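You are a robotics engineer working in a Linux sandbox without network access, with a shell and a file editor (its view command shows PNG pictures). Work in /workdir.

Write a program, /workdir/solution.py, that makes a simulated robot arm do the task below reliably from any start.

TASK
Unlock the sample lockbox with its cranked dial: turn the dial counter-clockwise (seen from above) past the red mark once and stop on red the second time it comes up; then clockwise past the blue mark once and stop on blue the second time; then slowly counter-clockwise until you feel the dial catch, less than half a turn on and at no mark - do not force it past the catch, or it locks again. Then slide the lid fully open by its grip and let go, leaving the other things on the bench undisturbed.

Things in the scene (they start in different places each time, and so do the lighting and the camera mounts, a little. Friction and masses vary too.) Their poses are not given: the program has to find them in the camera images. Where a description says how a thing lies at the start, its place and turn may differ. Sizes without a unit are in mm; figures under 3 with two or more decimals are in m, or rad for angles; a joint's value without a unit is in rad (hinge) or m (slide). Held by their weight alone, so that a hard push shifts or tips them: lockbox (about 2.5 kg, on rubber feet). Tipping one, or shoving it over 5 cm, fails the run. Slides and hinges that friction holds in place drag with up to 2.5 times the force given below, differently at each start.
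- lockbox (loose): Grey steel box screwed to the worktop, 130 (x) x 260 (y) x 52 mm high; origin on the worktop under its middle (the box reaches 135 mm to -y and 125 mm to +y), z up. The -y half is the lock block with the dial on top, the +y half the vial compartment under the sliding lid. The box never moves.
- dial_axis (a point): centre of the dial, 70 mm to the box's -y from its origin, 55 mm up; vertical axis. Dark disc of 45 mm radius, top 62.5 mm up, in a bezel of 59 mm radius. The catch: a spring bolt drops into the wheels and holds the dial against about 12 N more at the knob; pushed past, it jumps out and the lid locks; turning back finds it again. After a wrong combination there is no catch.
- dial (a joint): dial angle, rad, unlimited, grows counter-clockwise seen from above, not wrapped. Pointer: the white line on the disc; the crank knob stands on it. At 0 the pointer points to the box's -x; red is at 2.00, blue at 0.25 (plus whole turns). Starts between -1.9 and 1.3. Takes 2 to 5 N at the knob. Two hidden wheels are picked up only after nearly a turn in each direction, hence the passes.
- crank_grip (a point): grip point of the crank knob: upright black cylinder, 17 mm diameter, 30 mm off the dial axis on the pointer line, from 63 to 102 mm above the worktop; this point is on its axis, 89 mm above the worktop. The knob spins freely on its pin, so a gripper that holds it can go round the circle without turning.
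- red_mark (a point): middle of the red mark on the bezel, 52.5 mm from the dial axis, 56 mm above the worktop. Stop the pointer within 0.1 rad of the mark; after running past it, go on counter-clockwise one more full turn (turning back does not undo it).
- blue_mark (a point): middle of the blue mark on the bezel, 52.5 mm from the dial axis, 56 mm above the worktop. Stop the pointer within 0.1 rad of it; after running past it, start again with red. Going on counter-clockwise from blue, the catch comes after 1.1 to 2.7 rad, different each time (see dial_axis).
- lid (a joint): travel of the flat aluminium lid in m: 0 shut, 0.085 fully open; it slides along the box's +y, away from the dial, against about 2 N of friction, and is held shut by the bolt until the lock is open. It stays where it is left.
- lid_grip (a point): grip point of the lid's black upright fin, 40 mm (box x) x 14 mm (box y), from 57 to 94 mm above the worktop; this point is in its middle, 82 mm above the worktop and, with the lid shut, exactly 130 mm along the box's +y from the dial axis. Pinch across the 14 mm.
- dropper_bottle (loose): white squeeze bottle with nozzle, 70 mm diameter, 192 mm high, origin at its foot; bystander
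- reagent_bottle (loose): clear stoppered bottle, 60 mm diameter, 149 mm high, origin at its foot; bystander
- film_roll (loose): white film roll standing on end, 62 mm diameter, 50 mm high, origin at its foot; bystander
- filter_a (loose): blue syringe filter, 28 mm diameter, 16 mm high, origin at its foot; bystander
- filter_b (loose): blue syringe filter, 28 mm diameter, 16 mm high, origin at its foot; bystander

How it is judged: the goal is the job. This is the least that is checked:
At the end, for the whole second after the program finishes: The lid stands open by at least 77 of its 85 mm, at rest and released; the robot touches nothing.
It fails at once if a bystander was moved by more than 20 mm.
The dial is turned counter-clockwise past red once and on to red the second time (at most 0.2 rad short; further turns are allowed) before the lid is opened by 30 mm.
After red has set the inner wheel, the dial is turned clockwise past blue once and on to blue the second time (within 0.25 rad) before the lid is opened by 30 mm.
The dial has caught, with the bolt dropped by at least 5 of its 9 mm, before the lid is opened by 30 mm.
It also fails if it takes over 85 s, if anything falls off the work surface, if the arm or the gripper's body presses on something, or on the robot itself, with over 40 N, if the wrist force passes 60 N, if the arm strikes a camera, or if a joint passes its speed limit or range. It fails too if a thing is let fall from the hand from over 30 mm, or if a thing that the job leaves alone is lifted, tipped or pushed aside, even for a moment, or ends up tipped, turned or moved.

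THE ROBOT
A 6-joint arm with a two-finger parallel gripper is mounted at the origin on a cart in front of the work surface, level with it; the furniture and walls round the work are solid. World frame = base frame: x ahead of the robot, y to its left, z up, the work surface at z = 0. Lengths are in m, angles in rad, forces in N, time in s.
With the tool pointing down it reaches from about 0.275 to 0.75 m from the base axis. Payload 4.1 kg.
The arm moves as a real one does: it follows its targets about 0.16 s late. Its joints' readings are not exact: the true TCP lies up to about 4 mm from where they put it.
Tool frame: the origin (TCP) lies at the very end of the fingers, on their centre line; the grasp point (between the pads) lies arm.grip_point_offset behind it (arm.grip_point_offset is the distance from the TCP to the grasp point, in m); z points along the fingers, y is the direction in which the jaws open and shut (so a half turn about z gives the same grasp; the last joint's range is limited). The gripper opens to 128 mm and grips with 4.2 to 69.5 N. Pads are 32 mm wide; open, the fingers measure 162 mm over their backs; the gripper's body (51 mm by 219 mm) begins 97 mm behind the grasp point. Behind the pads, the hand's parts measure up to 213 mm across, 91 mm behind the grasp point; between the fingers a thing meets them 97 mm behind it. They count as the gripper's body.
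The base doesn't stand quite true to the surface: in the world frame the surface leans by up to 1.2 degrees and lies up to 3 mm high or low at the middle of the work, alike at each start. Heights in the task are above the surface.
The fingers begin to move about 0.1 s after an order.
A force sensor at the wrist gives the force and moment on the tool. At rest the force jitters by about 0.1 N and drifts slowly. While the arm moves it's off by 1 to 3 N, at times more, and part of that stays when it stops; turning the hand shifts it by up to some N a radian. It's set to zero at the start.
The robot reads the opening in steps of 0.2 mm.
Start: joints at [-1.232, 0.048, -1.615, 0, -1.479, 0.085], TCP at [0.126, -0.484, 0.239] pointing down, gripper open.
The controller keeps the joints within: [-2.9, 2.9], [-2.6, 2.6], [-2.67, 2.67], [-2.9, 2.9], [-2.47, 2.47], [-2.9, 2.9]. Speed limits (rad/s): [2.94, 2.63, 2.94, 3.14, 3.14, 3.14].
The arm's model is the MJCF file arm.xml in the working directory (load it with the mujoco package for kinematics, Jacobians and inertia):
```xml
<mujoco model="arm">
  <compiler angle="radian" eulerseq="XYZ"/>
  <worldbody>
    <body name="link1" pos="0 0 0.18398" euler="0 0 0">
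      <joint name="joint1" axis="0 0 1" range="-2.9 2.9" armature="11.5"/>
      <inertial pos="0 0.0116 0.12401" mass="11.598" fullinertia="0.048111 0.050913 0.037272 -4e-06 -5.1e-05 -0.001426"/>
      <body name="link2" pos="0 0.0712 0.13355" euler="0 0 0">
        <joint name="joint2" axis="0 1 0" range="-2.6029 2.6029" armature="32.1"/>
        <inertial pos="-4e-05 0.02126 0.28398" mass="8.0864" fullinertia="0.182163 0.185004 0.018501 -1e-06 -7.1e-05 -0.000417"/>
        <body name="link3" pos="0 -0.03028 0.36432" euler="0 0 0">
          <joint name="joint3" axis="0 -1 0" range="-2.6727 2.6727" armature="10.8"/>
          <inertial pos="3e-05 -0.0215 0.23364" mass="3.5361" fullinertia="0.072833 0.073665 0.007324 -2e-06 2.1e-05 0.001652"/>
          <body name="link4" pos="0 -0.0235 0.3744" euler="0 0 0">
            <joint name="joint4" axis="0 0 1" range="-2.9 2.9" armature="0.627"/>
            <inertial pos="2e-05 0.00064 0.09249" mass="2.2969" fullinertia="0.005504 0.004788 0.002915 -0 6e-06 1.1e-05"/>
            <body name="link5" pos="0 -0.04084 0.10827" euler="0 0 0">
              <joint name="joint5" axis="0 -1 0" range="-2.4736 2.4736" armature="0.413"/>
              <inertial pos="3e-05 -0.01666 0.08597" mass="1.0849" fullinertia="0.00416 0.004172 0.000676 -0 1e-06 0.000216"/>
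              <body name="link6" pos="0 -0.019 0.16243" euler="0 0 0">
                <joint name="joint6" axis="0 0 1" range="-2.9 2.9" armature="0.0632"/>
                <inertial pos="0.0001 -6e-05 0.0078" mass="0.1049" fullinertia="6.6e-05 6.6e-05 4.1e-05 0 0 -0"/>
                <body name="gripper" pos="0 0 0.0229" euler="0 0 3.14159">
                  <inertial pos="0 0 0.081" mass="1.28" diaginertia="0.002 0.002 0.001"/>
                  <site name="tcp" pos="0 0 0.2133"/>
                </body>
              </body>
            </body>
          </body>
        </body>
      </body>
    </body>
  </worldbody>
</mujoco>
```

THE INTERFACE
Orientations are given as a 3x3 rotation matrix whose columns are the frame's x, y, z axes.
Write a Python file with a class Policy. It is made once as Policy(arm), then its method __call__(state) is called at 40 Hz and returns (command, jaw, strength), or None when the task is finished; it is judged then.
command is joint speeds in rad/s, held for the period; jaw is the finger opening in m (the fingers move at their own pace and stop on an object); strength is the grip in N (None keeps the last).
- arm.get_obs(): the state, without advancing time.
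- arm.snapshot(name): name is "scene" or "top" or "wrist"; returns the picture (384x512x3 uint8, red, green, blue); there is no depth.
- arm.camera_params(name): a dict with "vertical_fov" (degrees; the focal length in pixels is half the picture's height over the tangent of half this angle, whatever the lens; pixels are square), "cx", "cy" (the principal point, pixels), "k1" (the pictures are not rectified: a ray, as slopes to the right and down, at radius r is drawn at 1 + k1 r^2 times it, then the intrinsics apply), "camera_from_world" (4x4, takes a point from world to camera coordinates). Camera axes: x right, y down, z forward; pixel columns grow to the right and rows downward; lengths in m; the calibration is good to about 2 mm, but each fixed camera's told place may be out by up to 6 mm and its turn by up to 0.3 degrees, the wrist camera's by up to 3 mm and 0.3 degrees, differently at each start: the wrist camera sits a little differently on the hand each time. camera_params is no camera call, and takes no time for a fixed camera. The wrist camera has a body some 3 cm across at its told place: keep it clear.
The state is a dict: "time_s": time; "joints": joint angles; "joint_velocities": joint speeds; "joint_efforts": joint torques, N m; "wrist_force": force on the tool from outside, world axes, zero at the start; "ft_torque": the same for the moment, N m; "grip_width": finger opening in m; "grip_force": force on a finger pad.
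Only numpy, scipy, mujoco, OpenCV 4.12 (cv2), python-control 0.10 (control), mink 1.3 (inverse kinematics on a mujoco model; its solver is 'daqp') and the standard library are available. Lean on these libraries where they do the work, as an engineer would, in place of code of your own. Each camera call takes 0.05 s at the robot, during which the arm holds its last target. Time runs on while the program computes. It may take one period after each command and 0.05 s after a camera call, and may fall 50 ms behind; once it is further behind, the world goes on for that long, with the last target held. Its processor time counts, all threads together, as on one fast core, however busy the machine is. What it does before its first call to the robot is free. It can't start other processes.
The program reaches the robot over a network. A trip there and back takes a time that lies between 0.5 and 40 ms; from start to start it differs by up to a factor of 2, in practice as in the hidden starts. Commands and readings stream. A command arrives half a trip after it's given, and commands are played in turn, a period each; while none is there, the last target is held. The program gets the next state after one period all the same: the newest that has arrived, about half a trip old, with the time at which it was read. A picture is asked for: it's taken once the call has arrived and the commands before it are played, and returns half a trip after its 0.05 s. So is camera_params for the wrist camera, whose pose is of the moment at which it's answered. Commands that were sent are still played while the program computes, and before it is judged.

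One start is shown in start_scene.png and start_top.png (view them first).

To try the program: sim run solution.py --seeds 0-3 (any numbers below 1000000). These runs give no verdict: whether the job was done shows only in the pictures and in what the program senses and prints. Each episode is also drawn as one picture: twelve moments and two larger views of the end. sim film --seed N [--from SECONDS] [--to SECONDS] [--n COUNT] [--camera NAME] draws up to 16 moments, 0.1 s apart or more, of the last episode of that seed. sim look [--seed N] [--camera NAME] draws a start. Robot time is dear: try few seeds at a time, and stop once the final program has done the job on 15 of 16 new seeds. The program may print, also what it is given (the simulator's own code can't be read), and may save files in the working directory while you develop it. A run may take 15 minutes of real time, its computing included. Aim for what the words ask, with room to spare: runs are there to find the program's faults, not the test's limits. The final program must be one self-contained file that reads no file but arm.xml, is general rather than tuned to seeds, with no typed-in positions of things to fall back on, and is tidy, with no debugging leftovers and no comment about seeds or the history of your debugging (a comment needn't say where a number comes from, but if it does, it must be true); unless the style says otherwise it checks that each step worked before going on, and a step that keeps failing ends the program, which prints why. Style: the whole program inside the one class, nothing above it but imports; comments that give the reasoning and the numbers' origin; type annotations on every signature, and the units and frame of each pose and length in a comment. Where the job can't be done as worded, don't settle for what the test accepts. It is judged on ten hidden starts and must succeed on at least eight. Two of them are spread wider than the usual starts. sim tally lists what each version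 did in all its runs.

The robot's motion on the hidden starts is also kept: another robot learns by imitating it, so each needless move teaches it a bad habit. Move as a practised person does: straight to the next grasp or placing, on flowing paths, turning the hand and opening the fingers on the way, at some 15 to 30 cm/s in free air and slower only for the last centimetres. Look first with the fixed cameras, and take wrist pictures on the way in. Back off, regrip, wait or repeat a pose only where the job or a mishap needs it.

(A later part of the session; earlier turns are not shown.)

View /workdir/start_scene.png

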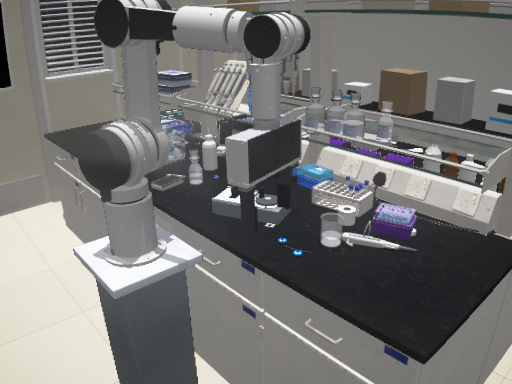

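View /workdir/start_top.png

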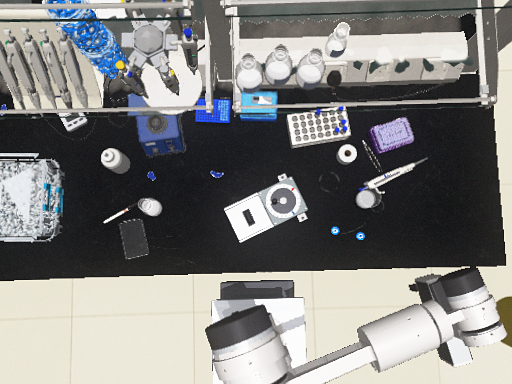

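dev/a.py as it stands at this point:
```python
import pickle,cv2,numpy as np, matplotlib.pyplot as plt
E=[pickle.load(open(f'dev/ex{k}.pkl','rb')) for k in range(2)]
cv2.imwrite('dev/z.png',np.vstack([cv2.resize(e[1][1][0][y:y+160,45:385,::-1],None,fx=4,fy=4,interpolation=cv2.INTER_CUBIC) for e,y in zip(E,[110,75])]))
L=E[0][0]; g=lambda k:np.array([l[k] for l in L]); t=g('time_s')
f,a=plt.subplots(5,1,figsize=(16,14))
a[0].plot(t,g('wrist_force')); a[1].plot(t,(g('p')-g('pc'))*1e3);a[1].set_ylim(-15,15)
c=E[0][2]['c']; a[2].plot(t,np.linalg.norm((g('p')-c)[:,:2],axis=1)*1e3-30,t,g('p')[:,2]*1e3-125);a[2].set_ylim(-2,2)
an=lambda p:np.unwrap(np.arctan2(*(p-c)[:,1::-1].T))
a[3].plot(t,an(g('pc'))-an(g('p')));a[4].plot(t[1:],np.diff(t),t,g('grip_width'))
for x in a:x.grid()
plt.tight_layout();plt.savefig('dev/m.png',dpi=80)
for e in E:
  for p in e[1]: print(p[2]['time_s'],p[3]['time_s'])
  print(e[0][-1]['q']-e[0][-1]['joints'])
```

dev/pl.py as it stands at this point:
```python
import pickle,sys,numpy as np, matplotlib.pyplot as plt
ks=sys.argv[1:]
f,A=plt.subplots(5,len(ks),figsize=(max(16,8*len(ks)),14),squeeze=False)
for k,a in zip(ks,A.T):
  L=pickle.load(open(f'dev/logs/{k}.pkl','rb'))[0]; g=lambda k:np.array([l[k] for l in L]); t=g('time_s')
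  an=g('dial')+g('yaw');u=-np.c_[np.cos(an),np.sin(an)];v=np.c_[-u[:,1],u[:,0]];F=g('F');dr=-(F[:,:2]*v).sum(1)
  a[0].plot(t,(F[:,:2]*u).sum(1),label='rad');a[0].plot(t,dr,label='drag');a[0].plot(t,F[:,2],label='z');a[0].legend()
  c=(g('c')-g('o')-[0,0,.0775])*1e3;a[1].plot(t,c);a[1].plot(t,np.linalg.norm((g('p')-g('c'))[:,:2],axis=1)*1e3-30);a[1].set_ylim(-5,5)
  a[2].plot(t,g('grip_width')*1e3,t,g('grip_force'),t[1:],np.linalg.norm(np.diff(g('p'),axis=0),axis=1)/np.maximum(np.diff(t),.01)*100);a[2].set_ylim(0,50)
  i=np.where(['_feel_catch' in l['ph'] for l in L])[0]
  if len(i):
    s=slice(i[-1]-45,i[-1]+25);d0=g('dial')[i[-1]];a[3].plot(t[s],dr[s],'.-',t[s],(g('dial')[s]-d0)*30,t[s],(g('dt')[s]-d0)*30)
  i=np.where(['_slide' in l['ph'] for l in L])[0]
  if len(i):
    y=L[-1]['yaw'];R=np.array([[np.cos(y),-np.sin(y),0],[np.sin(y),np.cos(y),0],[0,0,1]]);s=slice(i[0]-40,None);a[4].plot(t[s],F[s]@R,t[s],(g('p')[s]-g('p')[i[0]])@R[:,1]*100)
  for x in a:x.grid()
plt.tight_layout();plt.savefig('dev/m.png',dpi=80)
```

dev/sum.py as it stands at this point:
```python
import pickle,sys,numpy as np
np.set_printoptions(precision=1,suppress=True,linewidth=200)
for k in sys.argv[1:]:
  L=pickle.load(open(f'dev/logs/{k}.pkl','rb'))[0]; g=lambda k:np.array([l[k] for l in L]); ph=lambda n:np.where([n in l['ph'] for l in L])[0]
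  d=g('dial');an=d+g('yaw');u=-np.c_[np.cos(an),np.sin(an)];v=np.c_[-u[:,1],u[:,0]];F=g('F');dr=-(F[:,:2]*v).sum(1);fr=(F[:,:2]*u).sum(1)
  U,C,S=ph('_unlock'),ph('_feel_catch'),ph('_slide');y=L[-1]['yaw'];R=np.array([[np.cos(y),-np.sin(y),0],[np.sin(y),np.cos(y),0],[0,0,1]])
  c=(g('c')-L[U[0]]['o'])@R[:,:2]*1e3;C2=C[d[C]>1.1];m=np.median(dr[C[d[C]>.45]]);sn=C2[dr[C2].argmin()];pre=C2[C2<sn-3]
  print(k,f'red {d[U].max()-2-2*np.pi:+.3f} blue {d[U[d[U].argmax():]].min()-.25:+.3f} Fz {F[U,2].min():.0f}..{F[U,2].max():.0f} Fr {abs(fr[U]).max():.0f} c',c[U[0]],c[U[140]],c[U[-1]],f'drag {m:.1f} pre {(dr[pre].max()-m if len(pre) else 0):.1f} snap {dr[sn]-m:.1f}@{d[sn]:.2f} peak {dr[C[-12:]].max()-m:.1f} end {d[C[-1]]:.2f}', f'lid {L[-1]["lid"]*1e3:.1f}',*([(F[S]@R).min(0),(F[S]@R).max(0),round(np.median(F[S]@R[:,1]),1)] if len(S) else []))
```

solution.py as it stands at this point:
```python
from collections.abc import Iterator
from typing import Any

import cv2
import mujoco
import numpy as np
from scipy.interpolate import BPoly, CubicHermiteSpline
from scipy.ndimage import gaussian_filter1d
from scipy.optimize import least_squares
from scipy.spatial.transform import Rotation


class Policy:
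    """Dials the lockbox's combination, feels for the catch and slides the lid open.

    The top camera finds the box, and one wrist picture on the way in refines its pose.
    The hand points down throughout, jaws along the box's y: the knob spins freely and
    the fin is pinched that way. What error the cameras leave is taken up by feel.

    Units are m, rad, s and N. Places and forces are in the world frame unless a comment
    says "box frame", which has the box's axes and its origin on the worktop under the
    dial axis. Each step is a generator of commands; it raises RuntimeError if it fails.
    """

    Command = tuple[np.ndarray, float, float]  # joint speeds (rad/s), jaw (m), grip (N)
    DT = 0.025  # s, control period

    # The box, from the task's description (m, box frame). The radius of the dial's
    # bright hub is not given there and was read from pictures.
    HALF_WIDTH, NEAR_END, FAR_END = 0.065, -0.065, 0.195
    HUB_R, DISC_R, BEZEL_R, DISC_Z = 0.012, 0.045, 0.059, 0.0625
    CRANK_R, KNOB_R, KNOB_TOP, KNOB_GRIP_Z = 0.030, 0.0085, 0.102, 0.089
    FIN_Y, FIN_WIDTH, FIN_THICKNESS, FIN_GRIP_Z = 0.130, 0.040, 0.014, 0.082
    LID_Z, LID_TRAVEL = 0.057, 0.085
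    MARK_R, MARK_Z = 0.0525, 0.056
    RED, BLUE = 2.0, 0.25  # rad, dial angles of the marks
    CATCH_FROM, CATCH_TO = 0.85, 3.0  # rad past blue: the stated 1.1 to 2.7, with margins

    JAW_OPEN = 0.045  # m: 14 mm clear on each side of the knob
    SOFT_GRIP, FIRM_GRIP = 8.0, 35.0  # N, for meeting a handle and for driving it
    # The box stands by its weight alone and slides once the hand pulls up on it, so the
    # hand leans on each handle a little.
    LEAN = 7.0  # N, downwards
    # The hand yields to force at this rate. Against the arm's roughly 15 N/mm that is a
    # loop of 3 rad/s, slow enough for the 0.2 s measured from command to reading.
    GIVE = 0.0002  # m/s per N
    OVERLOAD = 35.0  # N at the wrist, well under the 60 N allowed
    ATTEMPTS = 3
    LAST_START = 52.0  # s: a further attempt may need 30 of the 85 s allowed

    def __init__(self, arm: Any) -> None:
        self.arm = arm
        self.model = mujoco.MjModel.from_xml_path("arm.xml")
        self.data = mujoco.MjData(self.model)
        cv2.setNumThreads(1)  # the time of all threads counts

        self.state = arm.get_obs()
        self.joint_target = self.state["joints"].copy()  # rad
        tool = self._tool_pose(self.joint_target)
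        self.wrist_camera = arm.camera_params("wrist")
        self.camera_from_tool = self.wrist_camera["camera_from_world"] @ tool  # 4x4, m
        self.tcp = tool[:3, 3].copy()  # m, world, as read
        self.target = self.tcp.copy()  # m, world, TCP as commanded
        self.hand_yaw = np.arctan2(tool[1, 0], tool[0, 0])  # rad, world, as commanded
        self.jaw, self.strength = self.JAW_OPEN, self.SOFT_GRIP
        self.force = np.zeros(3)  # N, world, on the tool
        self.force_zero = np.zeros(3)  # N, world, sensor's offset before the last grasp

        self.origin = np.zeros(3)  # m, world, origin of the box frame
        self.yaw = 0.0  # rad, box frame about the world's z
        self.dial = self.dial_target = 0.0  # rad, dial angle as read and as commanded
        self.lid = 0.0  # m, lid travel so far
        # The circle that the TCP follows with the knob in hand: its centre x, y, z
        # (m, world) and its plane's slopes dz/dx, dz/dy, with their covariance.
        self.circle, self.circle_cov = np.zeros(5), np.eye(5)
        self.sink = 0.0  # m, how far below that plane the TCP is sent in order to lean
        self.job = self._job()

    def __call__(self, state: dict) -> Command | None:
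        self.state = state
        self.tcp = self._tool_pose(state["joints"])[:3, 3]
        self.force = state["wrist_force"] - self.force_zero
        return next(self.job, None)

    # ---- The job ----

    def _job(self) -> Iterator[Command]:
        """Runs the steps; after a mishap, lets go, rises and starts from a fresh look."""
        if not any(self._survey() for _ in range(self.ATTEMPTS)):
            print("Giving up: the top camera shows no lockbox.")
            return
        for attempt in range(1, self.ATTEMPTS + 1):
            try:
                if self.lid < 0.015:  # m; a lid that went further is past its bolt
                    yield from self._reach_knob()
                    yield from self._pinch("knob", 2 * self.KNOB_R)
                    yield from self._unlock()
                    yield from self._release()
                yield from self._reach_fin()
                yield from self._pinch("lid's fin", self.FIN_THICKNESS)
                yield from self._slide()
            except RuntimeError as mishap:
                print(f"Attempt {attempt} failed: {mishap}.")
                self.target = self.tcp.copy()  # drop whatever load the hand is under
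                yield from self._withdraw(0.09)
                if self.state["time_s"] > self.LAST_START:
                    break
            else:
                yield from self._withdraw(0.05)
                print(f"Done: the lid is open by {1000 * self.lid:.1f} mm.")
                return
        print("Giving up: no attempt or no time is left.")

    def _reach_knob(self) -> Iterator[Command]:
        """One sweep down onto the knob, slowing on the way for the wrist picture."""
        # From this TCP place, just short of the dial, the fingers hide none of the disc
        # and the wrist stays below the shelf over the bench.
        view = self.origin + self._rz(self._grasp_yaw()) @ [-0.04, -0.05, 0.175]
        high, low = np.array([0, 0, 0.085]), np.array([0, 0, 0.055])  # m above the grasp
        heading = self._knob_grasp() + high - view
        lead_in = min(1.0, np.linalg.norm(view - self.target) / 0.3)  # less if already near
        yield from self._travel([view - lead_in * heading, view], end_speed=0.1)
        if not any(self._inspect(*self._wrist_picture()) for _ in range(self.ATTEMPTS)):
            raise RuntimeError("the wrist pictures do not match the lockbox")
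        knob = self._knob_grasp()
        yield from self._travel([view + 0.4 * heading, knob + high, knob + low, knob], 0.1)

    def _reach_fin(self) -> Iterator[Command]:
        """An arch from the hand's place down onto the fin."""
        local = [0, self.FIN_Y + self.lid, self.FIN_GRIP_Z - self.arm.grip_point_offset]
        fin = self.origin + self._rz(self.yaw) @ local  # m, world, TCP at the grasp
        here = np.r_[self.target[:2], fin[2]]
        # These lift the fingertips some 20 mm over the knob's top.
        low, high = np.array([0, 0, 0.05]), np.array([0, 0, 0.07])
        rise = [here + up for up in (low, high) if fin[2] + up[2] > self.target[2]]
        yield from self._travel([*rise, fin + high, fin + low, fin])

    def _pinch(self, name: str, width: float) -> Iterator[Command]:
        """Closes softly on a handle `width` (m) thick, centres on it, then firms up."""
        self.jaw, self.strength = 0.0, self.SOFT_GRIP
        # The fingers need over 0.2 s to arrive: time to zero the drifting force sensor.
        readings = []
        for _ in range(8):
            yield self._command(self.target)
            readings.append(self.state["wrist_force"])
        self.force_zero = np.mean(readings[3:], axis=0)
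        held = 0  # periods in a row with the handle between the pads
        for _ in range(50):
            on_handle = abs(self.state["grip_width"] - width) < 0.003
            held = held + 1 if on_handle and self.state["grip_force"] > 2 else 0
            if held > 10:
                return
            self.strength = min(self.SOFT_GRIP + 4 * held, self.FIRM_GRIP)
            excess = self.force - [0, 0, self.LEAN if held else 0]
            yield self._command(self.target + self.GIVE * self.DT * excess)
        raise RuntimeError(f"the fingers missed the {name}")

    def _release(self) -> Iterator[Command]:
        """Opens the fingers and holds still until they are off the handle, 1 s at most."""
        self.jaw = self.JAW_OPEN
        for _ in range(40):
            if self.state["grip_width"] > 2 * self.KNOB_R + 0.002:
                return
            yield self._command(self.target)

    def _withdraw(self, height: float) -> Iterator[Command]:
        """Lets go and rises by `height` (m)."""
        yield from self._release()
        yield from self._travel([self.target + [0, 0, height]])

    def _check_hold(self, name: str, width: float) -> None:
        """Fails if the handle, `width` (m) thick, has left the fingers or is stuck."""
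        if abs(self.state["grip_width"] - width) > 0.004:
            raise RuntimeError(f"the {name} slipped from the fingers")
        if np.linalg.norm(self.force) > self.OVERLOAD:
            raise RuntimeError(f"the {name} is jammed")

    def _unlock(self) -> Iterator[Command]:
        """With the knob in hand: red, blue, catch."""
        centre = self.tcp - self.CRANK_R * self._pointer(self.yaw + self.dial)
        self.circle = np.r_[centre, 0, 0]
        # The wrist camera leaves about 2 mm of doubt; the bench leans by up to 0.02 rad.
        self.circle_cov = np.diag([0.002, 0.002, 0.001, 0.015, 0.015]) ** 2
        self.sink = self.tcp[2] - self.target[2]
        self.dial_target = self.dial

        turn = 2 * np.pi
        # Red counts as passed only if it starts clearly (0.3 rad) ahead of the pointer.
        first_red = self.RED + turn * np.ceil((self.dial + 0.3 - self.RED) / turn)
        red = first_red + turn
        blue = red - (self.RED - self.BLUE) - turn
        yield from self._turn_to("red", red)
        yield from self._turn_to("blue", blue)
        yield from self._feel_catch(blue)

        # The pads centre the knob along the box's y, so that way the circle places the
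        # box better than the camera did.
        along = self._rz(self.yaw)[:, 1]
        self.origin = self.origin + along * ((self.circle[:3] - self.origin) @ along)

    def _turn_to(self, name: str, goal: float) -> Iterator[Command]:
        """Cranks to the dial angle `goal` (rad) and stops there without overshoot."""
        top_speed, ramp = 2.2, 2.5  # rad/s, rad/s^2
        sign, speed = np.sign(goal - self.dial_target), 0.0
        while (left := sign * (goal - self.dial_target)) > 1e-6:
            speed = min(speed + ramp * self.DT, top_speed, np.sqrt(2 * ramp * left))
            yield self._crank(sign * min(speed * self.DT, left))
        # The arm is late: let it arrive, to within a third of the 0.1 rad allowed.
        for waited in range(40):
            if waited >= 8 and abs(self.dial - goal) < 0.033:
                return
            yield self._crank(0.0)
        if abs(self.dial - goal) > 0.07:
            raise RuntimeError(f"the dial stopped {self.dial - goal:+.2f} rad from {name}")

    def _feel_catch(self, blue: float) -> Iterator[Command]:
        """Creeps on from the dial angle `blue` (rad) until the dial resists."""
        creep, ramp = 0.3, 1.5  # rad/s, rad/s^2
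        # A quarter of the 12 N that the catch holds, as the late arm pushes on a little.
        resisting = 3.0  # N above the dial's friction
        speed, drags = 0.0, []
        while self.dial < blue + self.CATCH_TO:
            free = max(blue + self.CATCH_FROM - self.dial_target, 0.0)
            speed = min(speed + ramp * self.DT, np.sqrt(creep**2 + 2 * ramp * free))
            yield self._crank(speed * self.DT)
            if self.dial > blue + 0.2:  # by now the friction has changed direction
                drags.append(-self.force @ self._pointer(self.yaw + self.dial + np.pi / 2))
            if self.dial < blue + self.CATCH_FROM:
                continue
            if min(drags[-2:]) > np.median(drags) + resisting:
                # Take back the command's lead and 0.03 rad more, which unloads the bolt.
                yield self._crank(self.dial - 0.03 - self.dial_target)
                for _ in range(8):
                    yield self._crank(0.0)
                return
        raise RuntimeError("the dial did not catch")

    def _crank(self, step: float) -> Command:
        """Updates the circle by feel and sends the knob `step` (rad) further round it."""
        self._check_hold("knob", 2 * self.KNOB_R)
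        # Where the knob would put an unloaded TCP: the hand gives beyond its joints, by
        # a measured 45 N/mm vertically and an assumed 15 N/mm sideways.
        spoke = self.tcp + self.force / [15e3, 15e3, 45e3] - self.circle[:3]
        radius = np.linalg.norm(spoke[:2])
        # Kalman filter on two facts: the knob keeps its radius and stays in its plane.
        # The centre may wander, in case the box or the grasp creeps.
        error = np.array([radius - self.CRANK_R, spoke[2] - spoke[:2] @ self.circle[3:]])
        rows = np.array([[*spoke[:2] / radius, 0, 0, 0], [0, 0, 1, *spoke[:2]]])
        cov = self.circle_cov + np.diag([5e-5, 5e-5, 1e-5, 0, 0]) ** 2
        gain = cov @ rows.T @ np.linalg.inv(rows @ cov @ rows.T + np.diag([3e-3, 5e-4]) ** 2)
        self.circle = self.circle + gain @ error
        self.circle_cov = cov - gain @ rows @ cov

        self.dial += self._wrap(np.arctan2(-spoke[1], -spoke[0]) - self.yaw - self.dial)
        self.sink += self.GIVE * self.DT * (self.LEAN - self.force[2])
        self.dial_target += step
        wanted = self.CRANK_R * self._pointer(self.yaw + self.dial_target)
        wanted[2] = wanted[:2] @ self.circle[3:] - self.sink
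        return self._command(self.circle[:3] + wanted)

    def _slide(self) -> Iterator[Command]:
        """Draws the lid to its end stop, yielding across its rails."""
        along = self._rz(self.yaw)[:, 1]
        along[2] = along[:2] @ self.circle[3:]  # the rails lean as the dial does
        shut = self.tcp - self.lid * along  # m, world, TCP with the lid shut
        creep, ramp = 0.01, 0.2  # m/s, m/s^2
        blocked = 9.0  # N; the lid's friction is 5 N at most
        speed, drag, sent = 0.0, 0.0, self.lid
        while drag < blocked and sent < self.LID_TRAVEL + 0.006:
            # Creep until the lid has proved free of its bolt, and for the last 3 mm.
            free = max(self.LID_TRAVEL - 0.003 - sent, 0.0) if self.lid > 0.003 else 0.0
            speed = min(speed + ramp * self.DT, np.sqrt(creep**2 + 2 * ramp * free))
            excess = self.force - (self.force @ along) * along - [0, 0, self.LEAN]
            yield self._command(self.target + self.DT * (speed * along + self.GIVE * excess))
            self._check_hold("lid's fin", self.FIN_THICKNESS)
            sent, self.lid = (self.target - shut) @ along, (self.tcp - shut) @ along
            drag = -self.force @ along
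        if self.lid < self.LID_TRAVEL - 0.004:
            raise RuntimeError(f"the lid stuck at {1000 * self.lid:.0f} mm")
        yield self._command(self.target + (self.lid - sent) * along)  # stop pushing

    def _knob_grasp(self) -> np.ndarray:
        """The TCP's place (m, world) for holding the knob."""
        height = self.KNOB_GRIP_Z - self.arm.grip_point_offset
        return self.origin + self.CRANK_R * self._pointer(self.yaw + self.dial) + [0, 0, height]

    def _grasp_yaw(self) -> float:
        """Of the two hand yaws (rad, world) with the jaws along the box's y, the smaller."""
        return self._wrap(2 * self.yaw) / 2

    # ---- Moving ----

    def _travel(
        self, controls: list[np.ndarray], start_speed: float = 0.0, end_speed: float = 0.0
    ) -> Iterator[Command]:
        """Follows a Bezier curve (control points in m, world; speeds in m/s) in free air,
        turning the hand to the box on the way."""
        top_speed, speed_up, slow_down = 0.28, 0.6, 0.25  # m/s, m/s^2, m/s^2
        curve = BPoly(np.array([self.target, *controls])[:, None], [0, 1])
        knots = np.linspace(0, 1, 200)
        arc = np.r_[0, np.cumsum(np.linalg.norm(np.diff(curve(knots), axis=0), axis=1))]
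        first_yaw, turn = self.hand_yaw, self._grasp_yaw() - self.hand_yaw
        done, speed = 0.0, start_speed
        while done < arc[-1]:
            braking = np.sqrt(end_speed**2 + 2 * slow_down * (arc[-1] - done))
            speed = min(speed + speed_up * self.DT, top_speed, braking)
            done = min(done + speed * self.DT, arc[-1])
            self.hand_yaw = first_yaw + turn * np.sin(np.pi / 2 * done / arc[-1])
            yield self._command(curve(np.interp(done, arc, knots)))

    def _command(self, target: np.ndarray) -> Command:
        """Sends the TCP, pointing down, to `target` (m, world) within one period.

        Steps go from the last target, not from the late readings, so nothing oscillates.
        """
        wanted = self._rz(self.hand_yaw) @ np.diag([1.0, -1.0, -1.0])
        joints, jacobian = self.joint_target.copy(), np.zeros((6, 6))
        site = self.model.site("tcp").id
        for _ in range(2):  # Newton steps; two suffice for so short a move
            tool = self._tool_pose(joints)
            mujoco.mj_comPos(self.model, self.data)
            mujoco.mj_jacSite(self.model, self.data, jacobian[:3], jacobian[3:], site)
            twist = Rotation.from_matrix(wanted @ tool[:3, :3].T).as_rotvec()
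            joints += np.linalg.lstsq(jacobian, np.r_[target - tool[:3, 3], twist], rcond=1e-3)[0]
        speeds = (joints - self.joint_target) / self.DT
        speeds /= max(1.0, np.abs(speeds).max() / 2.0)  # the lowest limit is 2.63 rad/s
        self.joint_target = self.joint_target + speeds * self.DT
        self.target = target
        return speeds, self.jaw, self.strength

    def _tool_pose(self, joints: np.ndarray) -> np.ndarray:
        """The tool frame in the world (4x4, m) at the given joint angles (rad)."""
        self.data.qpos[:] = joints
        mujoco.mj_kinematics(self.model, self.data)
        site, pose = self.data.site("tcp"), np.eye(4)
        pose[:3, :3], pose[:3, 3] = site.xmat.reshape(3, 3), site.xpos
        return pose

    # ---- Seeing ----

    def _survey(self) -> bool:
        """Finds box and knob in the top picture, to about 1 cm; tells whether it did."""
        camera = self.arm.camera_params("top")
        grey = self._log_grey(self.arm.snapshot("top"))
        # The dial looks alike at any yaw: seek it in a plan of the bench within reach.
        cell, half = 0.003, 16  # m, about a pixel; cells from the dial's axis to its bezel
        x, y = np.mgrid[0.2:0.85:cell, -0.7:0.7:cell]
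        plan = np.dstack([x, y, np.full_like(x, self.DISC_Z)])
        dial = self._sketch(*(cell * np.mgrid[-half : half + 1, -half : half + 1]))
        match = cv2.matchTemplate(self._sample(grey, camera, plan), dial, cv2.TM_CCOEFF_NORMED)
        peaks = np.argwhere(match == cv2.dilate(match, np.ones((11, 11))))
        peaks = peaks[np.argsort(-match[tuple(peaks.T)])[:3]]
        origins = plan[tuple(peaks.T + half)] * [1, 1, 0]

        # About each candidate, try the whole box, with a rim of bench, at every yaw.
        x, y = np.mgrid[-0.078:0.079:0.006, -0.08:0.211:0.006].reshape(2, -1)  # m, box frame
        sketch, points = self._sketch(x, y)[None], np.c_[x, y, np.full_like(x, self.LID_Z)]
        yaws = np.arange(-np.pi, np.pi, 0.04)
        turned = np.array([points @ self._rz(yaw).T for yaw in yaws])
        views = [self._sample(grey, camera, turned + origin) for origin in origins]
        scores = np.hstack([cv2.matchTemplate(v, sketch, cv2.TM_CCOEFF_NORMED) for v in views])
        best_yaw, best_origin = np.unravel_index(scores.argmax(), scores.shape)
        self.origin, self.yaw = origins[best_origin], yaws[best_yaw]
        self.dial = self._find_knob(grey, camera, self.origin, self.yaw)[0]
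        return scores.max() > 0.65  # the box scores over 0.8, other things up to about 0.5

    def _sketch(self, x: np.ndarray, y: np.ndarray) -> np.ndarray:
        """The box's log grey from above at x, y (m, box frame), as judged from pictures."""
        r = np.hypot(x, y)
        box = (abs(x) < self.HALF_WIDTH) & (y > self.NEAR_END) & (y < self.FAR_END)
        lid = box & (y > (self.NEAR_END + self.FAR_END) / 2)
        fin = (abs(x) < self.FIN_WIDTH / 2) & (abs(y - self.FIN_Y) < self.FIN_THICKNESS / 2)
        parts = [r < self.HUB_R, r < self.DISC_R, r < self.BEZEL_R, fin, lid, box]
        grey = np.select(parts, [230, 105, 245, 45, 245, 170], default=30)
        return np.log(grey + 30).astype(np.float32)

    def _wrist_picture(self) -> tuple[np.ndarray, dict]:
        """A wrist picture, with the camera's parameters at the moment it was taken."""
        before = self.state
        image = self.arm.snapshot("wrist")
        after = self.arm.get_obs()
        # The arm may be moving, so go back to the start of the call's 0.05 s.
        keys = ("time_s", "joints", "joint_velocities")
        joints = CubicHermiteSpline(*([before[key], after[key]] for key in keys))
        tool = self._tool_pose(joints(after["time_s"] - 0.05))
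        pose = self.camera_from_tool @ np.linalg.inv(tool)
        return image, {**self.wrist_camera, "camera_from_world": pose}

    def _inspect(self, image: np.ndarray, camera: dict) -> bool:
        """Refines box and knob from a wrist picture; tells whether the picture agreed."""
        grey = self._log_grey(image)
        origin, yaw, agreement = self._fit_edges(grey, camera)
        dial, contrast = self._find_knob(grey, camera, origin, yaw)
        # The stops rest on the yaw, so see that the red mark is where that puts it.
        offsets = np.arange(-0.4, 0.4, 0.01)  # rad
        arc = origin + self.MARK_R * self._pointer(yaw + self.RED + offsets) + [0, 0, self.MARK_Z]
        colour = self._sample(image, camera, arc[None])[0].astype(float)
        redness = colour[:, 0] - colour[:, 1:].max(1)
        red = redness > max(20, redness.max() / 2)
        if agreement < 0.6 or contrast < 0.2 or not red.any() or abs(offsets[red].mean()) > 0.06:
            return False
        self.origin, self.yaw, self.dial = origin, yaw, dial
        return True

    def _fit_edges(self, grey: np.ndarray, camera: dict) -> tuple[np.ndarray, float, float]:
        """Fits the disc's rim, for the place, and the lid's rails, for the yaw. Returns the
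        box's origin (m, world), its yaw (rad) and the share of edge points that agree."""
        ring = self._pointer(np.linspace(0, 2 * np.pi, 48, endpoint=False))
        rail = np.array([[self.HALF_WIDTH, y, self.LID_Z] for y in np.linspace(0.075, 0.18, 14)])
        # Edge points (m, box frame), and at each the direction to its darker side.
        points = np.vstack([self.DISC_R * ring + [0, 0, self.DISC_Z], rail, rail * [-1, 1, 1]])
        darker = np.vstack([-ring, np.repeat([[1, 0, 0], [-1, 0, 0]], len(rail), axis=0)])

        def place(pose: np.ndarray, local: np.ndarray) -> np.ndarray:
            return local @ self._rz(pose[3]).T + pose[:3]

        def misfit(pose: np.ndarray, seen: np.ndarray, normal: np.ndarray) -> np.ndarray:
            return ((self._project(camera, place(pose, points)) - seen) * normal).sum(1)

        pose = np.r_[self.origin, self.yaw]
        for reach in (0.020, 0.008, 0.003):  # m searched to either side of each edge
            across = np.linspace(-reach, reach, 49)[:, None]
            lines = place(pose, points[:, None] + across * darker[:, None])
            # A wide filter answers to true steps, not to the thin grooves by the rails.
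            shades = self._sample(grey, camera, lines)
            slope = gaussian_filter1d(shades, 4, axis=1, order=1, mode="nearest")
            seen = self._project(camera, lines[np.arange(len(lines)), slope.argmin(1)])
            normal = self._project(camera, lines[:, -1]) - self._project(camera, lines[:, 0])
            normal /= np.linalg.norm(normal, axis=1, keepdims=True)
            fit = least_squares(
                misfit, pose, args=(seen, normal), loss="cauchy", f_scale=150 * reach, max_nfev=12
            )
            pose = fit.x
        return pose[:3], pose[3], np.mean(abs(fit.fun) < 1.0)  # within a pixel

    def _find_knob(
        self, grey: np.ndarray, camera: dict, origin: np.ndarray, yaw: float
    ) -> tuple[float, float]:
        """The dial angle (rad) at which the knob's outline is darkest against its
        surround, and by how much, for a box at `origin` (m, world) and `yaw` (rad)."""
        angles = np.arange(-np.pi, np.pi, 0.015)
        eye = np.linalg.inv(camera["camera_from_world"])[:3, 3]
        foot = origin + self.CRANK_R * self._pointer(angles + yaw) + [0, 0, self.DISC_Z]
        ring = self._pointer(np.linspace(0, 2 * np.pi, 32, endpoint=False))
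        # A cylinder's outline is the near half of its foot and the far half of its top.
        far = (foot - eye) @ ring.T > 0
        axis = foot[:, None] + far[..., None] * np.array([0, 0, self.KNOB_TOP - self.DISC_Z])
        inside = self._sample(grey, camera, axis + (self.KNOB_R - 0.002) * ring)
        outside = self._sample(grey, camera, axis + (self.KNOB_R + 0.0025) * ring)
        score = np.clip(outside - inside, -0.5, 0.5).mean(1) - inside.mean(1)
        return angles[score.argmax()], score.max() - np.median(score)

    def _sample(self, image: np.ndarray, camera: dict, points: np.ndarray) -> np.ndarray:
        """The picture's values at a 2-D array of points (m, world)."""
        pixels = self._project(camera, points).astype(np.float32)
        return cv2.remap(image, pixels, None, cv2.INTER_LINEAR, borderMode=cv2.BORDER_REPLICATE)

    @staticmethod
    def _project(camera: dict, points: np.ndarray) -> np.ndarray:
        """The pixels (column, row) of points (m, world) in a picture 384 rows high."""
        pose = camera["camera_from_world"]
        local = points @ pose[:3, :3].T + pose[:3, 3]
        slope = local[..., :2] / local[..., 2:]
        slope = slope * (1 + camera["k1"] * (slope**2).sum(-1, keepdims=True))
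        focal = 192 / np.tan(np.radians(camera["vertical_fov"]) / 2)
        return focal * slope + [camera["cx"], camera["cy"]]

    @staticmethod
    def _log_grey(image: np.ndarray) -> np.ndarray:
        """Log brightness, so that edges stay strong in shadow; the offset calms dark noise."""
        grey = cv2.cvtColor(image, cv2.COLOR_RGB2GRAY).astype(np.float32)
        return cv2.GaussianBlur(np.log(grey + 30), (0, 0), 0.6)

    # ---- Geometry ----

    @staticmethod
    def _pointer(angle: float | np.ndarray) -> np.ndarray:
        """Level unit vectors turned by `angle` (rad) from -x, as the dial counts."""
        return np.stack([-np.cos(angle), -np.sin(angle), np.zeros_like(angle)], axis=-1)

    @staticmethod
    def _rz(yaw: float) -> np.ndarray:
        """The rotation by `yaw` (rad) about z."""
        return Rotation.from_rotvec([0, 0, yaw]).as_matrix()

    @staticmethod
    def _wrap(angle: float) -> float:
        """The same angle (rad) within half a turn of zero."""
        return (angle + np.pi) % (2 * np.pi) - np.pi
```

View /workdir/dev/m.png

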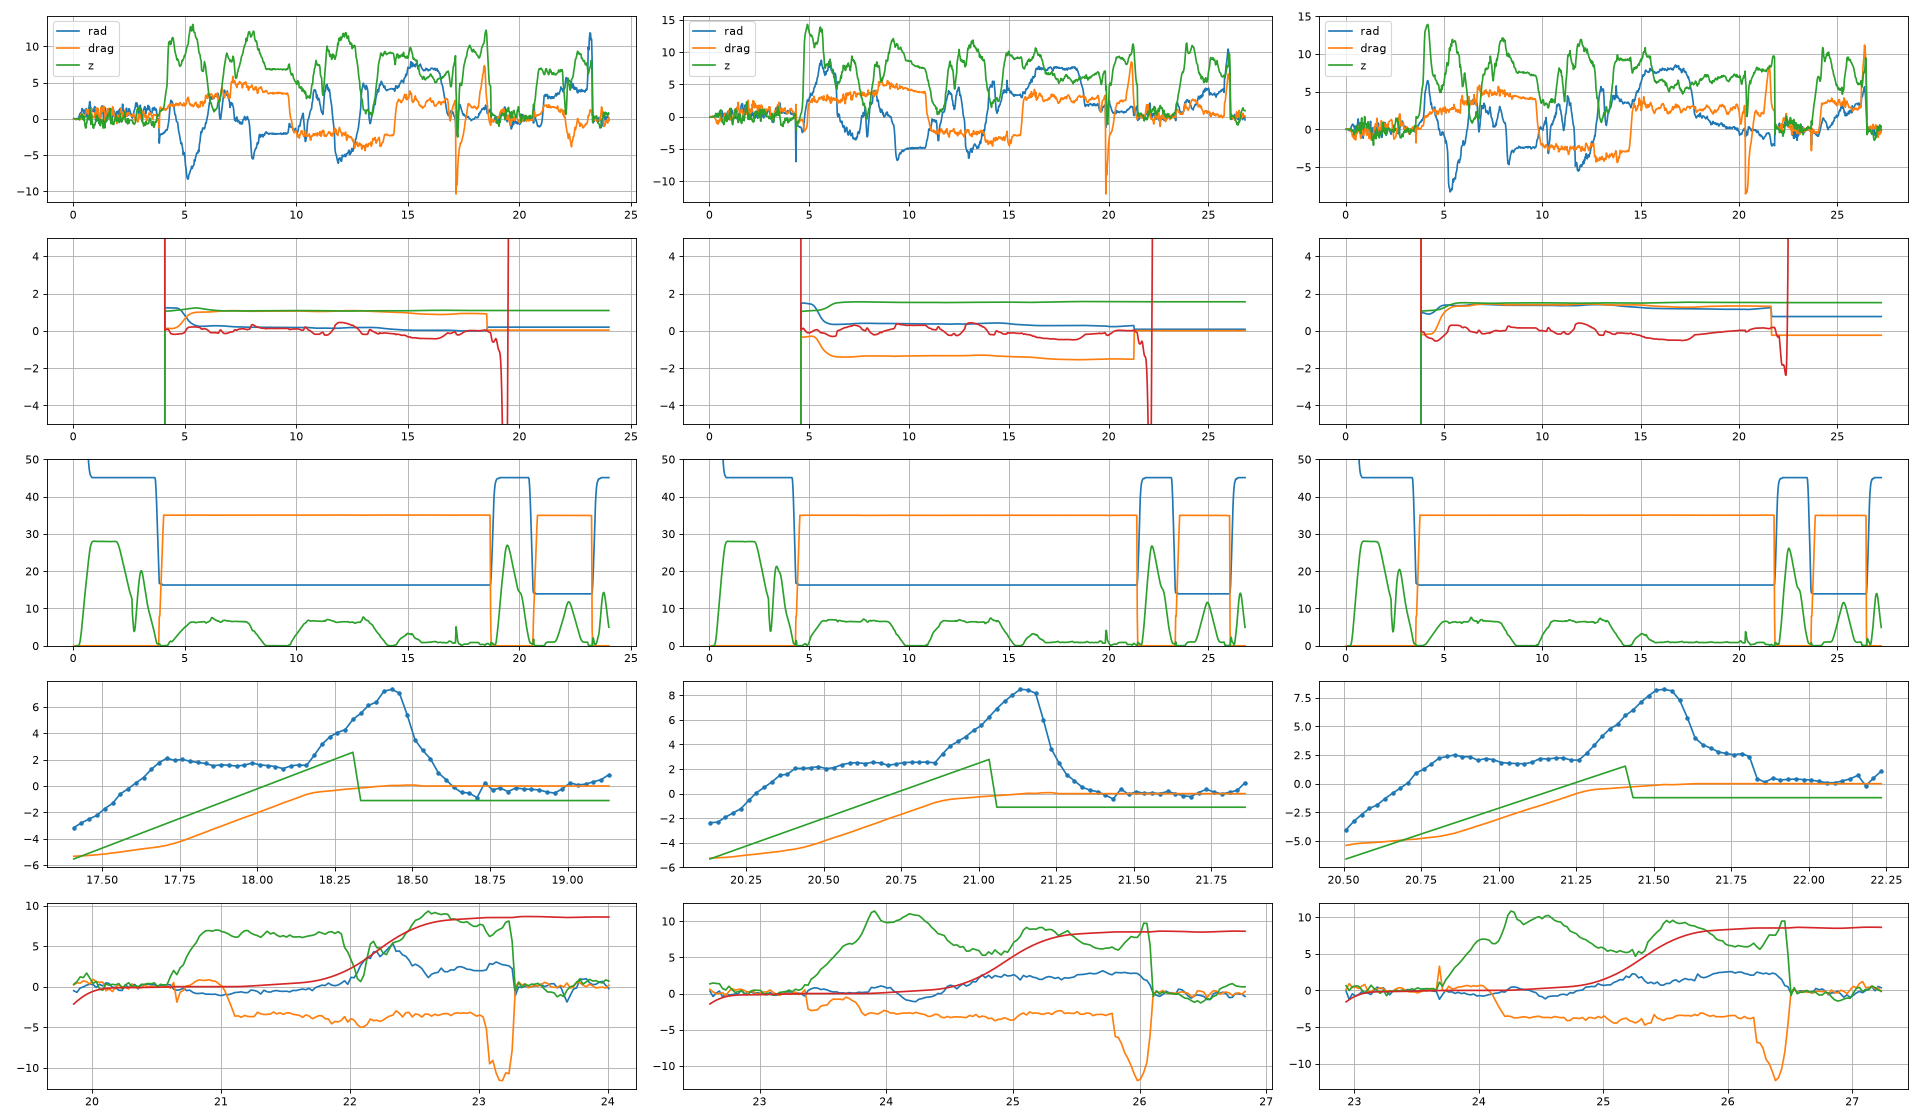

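```bash
cd /workdir; python - <<'E'
s=open('solution.py').read()
a=s.index('        sign, speed = np.sign(goal - self.dial_target), 0.0');b=s.index('    def _feel_catch')
s=s[:a]+'''        sign, speed = np.sign(goal - self.dial), 0.0
        # Friction keeps the dial behind its target, so brake by the angle read, plus the
        # steps (rad) of the last 0.2 s, which the readings do not show yet.
        under_way = deque(maxlen=8)
        while (short := sign * (goal - self.dial)) > 0.02:
            if sign * (self.dial_target - goal) > 0.2:
                raise RuntimeError(f"the dial stopped {short:.2f} rad short of {name}")
            left = max(short - sum(under_way), 0.0)
            speed = min(speed + ramp * self.DT, top_speed, np.sqrt(2 * ramp * left))
            under_way.append(min(speed * self.DT, left))
            yield self._crank(sign * under_way[-1])
        for _ in range(3):  # with the arm's delay, a clear stop on the mark
            yield self._crank(0.0)
        if abs(self.dial - goal) > 0.08:  # of the 0.1 rad allowed
            raise RuntimeError(f"the dial ran past {name}")

'''+s[b:]
s=s.replace('from collections.abc','from collections import deque\nfrom collections.abc').replace('0.85, 3.0  #','0.85, 3.1  #')
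open('solution.py','w').write(s)
E
cat solution.py dev/wrap.py > dev/t.py; cat >> dev/t.py <<'E'
    def _turn_to(s,name,goal):
        yield from super()._turn_to(name,goal)
        s.extra[name]=(*s._wrist_picture(),s.origin,s.yaw,s.dial)
E
sim run dev/t.py --seeds 16,25,10; python dev/sum.py 4 5 6; cat > dev/e.py <<'E'
import sys;sys.path.insert(0,'.')
import pickle,cv2,numpy as np
from solution import Policy
P=Policy.__new__(Policy);rows=[]
for k in sys.argv[1:]:
  e=pickle.load(open(f'dev/logs/{k}.pkl','rb'))[1];r=[]
  for n,a in(('red',2),('blue',.25)):
    im,cam,o,y,d=e[n];X,Y=np.mgrid[.07:-.07:460j,.07:-.07:460j]
    v=P._sample(im,cam,np.dstack([X,Y,0*X+.0625])@P._rz(y).T+o)[...,::-1].copy()
    for da in(-.1,.1):
      u=P._pointer(a+da);cv2.line(v,(230,230),(int(230-u[1]*200),int(230-u[0]*200)),(0,255,0),1)
    r.append(v)
  rows.append(np.vstack(r))
cv2.imwrite('dev/z.png',np.hstack(rows))
E
python dev/e.py 4 5 6
```

View /workdir/dev/z.png

```text
seed 16: ran (24.82 s)
  peaks (forces smoothed over 0.04 s; joint_speed as a share of its limit): {'wrist_N': 14.69, 'joint_speed': 0.21}
  printed:
    Done: the lid is open by 85.3 mm.
    log 5
seed 25: ran (25.63 s)
  peaks (forces smoothed over 0.04 s; joint_speed as a share of its limit): {'wrist_N': 14.38, 'joint_speed': 0.27}
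  printed:
    Done: the lid is open by 85.2 mm.
    log 6
seed 10: ran (23.96 s)
  peaks (forces smoothed over 0.04 s; joint_speed as a share of its limit): {'wrist_N': 17.2, 'joint_speed': 0.22}
  printed:
    Done: the lid is open by 85.3 mm.
    log 4
seed 10 drawn, picture: /workdir/pics/film_10_10.png
seed 16 drawn, picture: /workdir/pics/film_10_16.png
seed 25 drawn, picture: /workdir/pics/film_10_25.png
3 run
4 red +0.007 blue -0.020 Fz -4..16 Fr 9 c [1.2 0.2] [ 0.5 -1.7] [ 0.2 -1.4] drag 2.3 pre 0.4 snap -14.2@1.48 peak 5.3 end 1.71 lid 85.3 [-1.7 -9.8  4.6] [ 5.7  1.2 11.9] -2.6
5 red +0.002 blue -0.013 Fz -2..15 Fr 8 c [ 1.  -0.3] [0.8 0.5] [0.6 0.6] drag 1.7 pre 0.6 snap -10.9@1.45 peak 6.1 end 1.69 lid 85.3 [-0.7 -9.5  4. ] [ 2.8  1.7 10.8] -2.2
6 red +0.011 blue -0.024 Fz -1..14 Fr 8 c [ 0.8 -1.2] [ 0.3 -1.2] [ 0.2 -1.3] drag 2.8 pre 0.8 snap -15.7@1.56 peak 5.6 end 1.82 lid 85.2 [-1.8 -9.7  3.3] [3.8 0.4 9.5] -3.7
```

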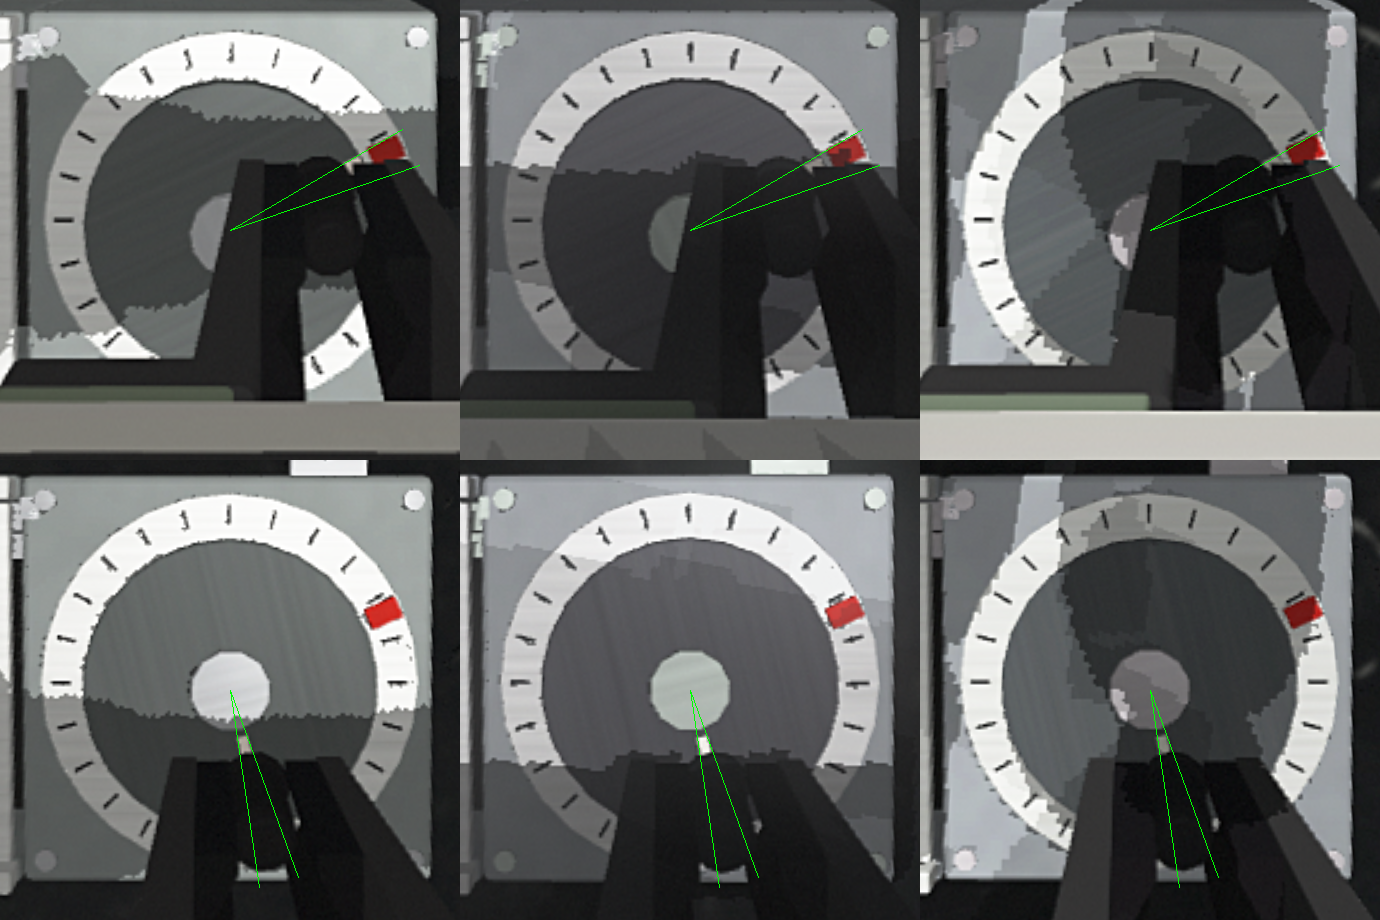

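```bash
cd /workdir; python - <<'E'
s=open('solution.py').read()
def R(a,b):
    global s
    assert s.count(a)==1,a
    s=s.replace(a,b)
R('self._withdraw(0.09)','self._withdraw(0.15)')
R('self._withdraw(0.05)','self._withdraw(0.12)')
R('"""Lets go and rises by `height` (m)."""','"""Lets go and lifts the TCP to `height` (m, world), if it is lower."""')
R('''        yield from self._travel([self.target + [0, 0, height]])''','''        if self.target[2] < height:
            yield from self._travel([np.r_[self.target[:2], height]])''')
R('self._reach_knob()','self._reach_knob(attempt)')
R('def _reach_knob(self)','def _reach_knob(self, attempt: int)')
R('''the shelf over the bench.
        view = self.origin + self._rz(self._grasp_yaw()) @ [-0.04, -0.05, 0.175]
''','''the shelf over the bench. Each attempt looks from a
        # little further along, so that glare and the hand's shadow fall differently.
        offset = [-0.04, -0.05 + 0.03 * (attempt - 1), 0.175]  # m, turned with the hand
        view = self.origin + self._rz(self._grasp_yaw()) @ offset  # m, world
''')
R('''            yield self._command(curve(np.interp(done, arc, knots)))
''','''            place = curve(np.interp(done, arc, knots))
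            # 15 N is well above the sensor's error in motion.
            if place[2] < self.target[2] and self.force[2] > 15:
                raise RuntimeError("the hand met something on its way down")
            yield self._command(place)
''')
open('solution.py','w').write(s)
E
cat solution.py dev/wrap.py > dev/fault.py; cat >> dev/fault.py <<'E'
    n=0
    def _feel_catch(s,blue):
        s.n+=1
        if s.n>1: yield from super()._feel_catch(blue)
    def _turn_to(s,name,goal):
        yield from super()._turn_to(name,goal-(.7 if s.n==1 and name=='red' else 0))
E
sim run dev/fault.py --seeds 28; python dev/pl.py 7
```

View /workdir/dev/m.png

```text
seed 28: ran (40.14 s)
  peaks (forces smoothed over 0.04 s; joint_speed as a share of its limit): {'wrist_N': 25.31, 'joint_speed': 0.25}
  printed:
    Attempt 1 failed: the lid stuck at 1 mm.
    Done: the lid is open by 85.5 mm.
    log 7
seed 28 drawn, picture: /workdir/pics/film_11_28.png
1 run
```

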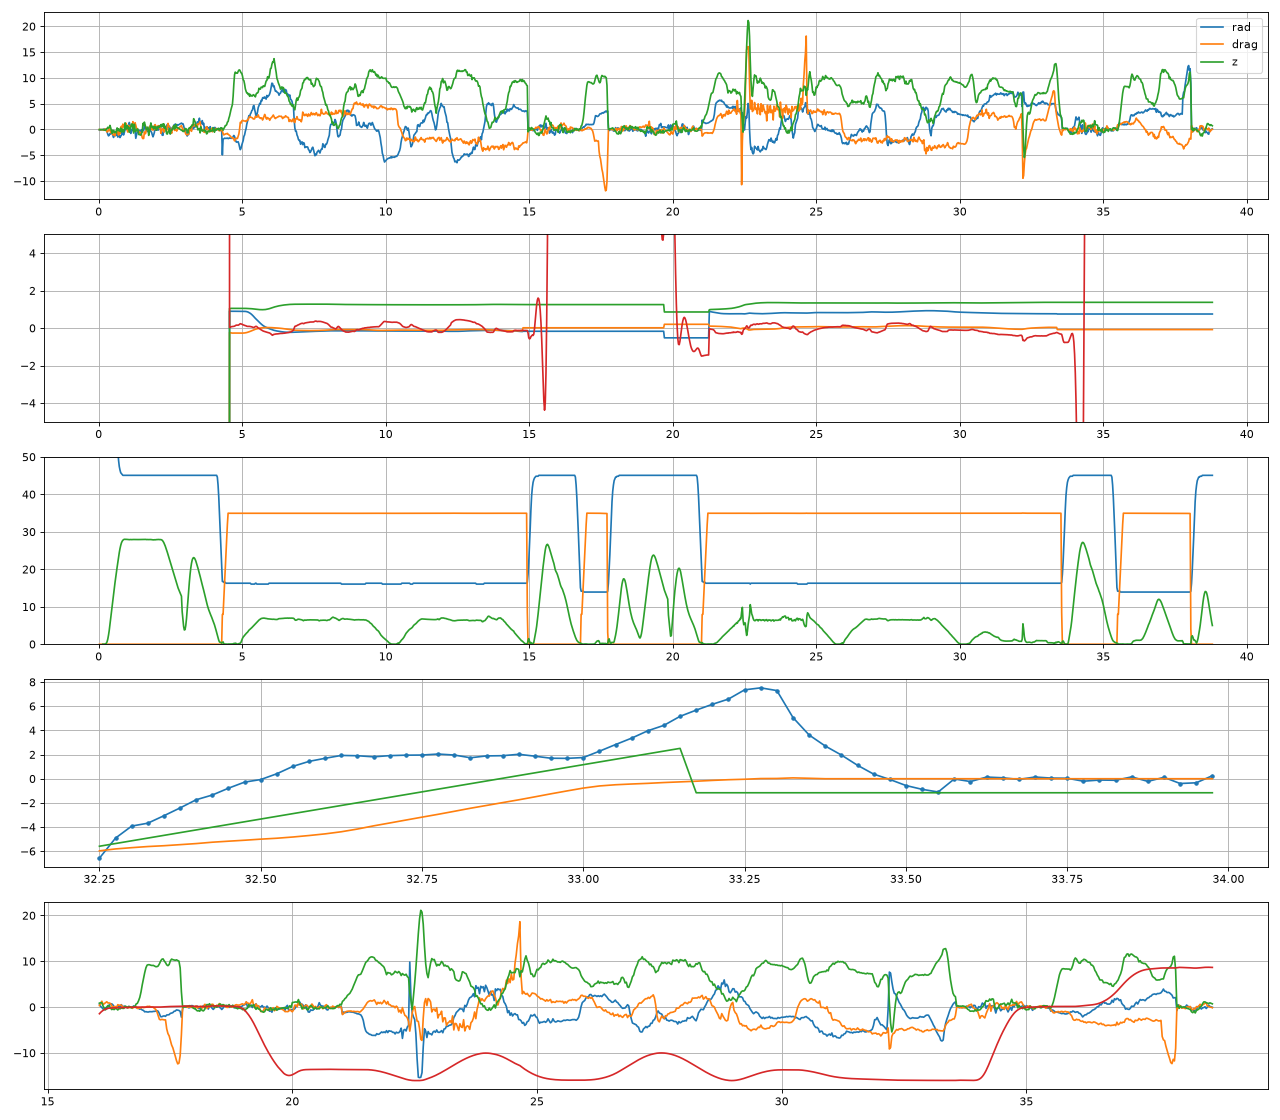

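```bash
cd /workdir; sed -i "s/# These lift the fingertips some 20 mm over the knob's top./# Heights (m) of the control points: the arch crests nearly 30 mm above the knob./" solution.py; sim run solution.py --seeds 1000-1003;  sim run solution.py --seeds 1004-1007
```

```text
seed 1000: ran (24.19 s)
  peaks (forces smoothed over 0.04 s; joint_speed as a share of its limit): {'wrist_N': 15.63, 'joint_speed': 0.21}
  printed:
    Done: the lid is open by 85.3 mm.
seed 1001: ran (28.0 s)
  peaks (forces smoothed over 0.04 s; joint_speed as a share of its limit): {'wrist_N': 15.88, 'joint_speed': 0.28}
  printed:
    Done: the lid is open by 85.4 mm.
seed 1002: ran (27.74 s)
  peaks (forces smoothed over 0.04 s; joint_speed as a share of its limit): {'wrist_N': 14.3, 'joint_speed': 0.2}
  printed:
    Done: the lid is open by 85.3 mm.
seed 1003: ran (24.66 s, 0.05 s of it while the program computed)
  peaks (forces smoothed over 0.04 s; joint_speed as a share of its limit): {'wrist_N': 14.85, 'joint_speed': 0.22}
  printed:
    Done: the lid is open by 85.3 mm.
seed 1000 drawn, picture: /workdir/pics/film_15_1000.png
seed 1001 drawn, picture: /workdir/pics/film_15_1001.png
seed 1002 drawn, picture: /workdir/pics/film_15_1002.png
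seed 1003 drawn, picture: /workdir/pics/film_15_1003.png
4 run
seed 1004: ran (25.6 s)
  peaks (forces smoothed over 0.04 s; joint_speed as a share of its limit): {'wrist_N': 14.06, 'joint_speed': 0.21}
  printed:
    Done: the lid is open by 85.3 mm.
seed 1005: ran (25.38 s)
  peaks (forces smoothed over 0.04 s; joint_speed as a share of its limit): {'wrist_N': 13.61, 'joint_speed': 0.21}
  printed:
    Done: the lid is open by 85.3 mm.
seed 1006: ran (25.8 s)
  peaks (forces smoothed over 0.04 s; joint_speed as a share of its limit): {'wrist_N': 13.43, 'joint_speed': 0.21}
  printed:
    Done: the lid is open by 85.3 mm.
seed 1007: ran (27.72 s)
  peaks (forces smoothed over 0.04 s; joint_speed as a share of its limit): {'wrist_N': 14.04, 'joint_speed': 0.23}
  printed:
    Done: the lid is open by 85.3 mm.
seed 1004 drawn, picture: /workdir/pics/film_19_1004.png
seed 1005 drawn, picture: /workdir/pics/film_19_1005.png
seed 1006 drawn, picture: /workdir/pics/film_19_1006.png
seed 1007 drawn, picture: /workdir/pics/film_19_1007.png
4 run
```

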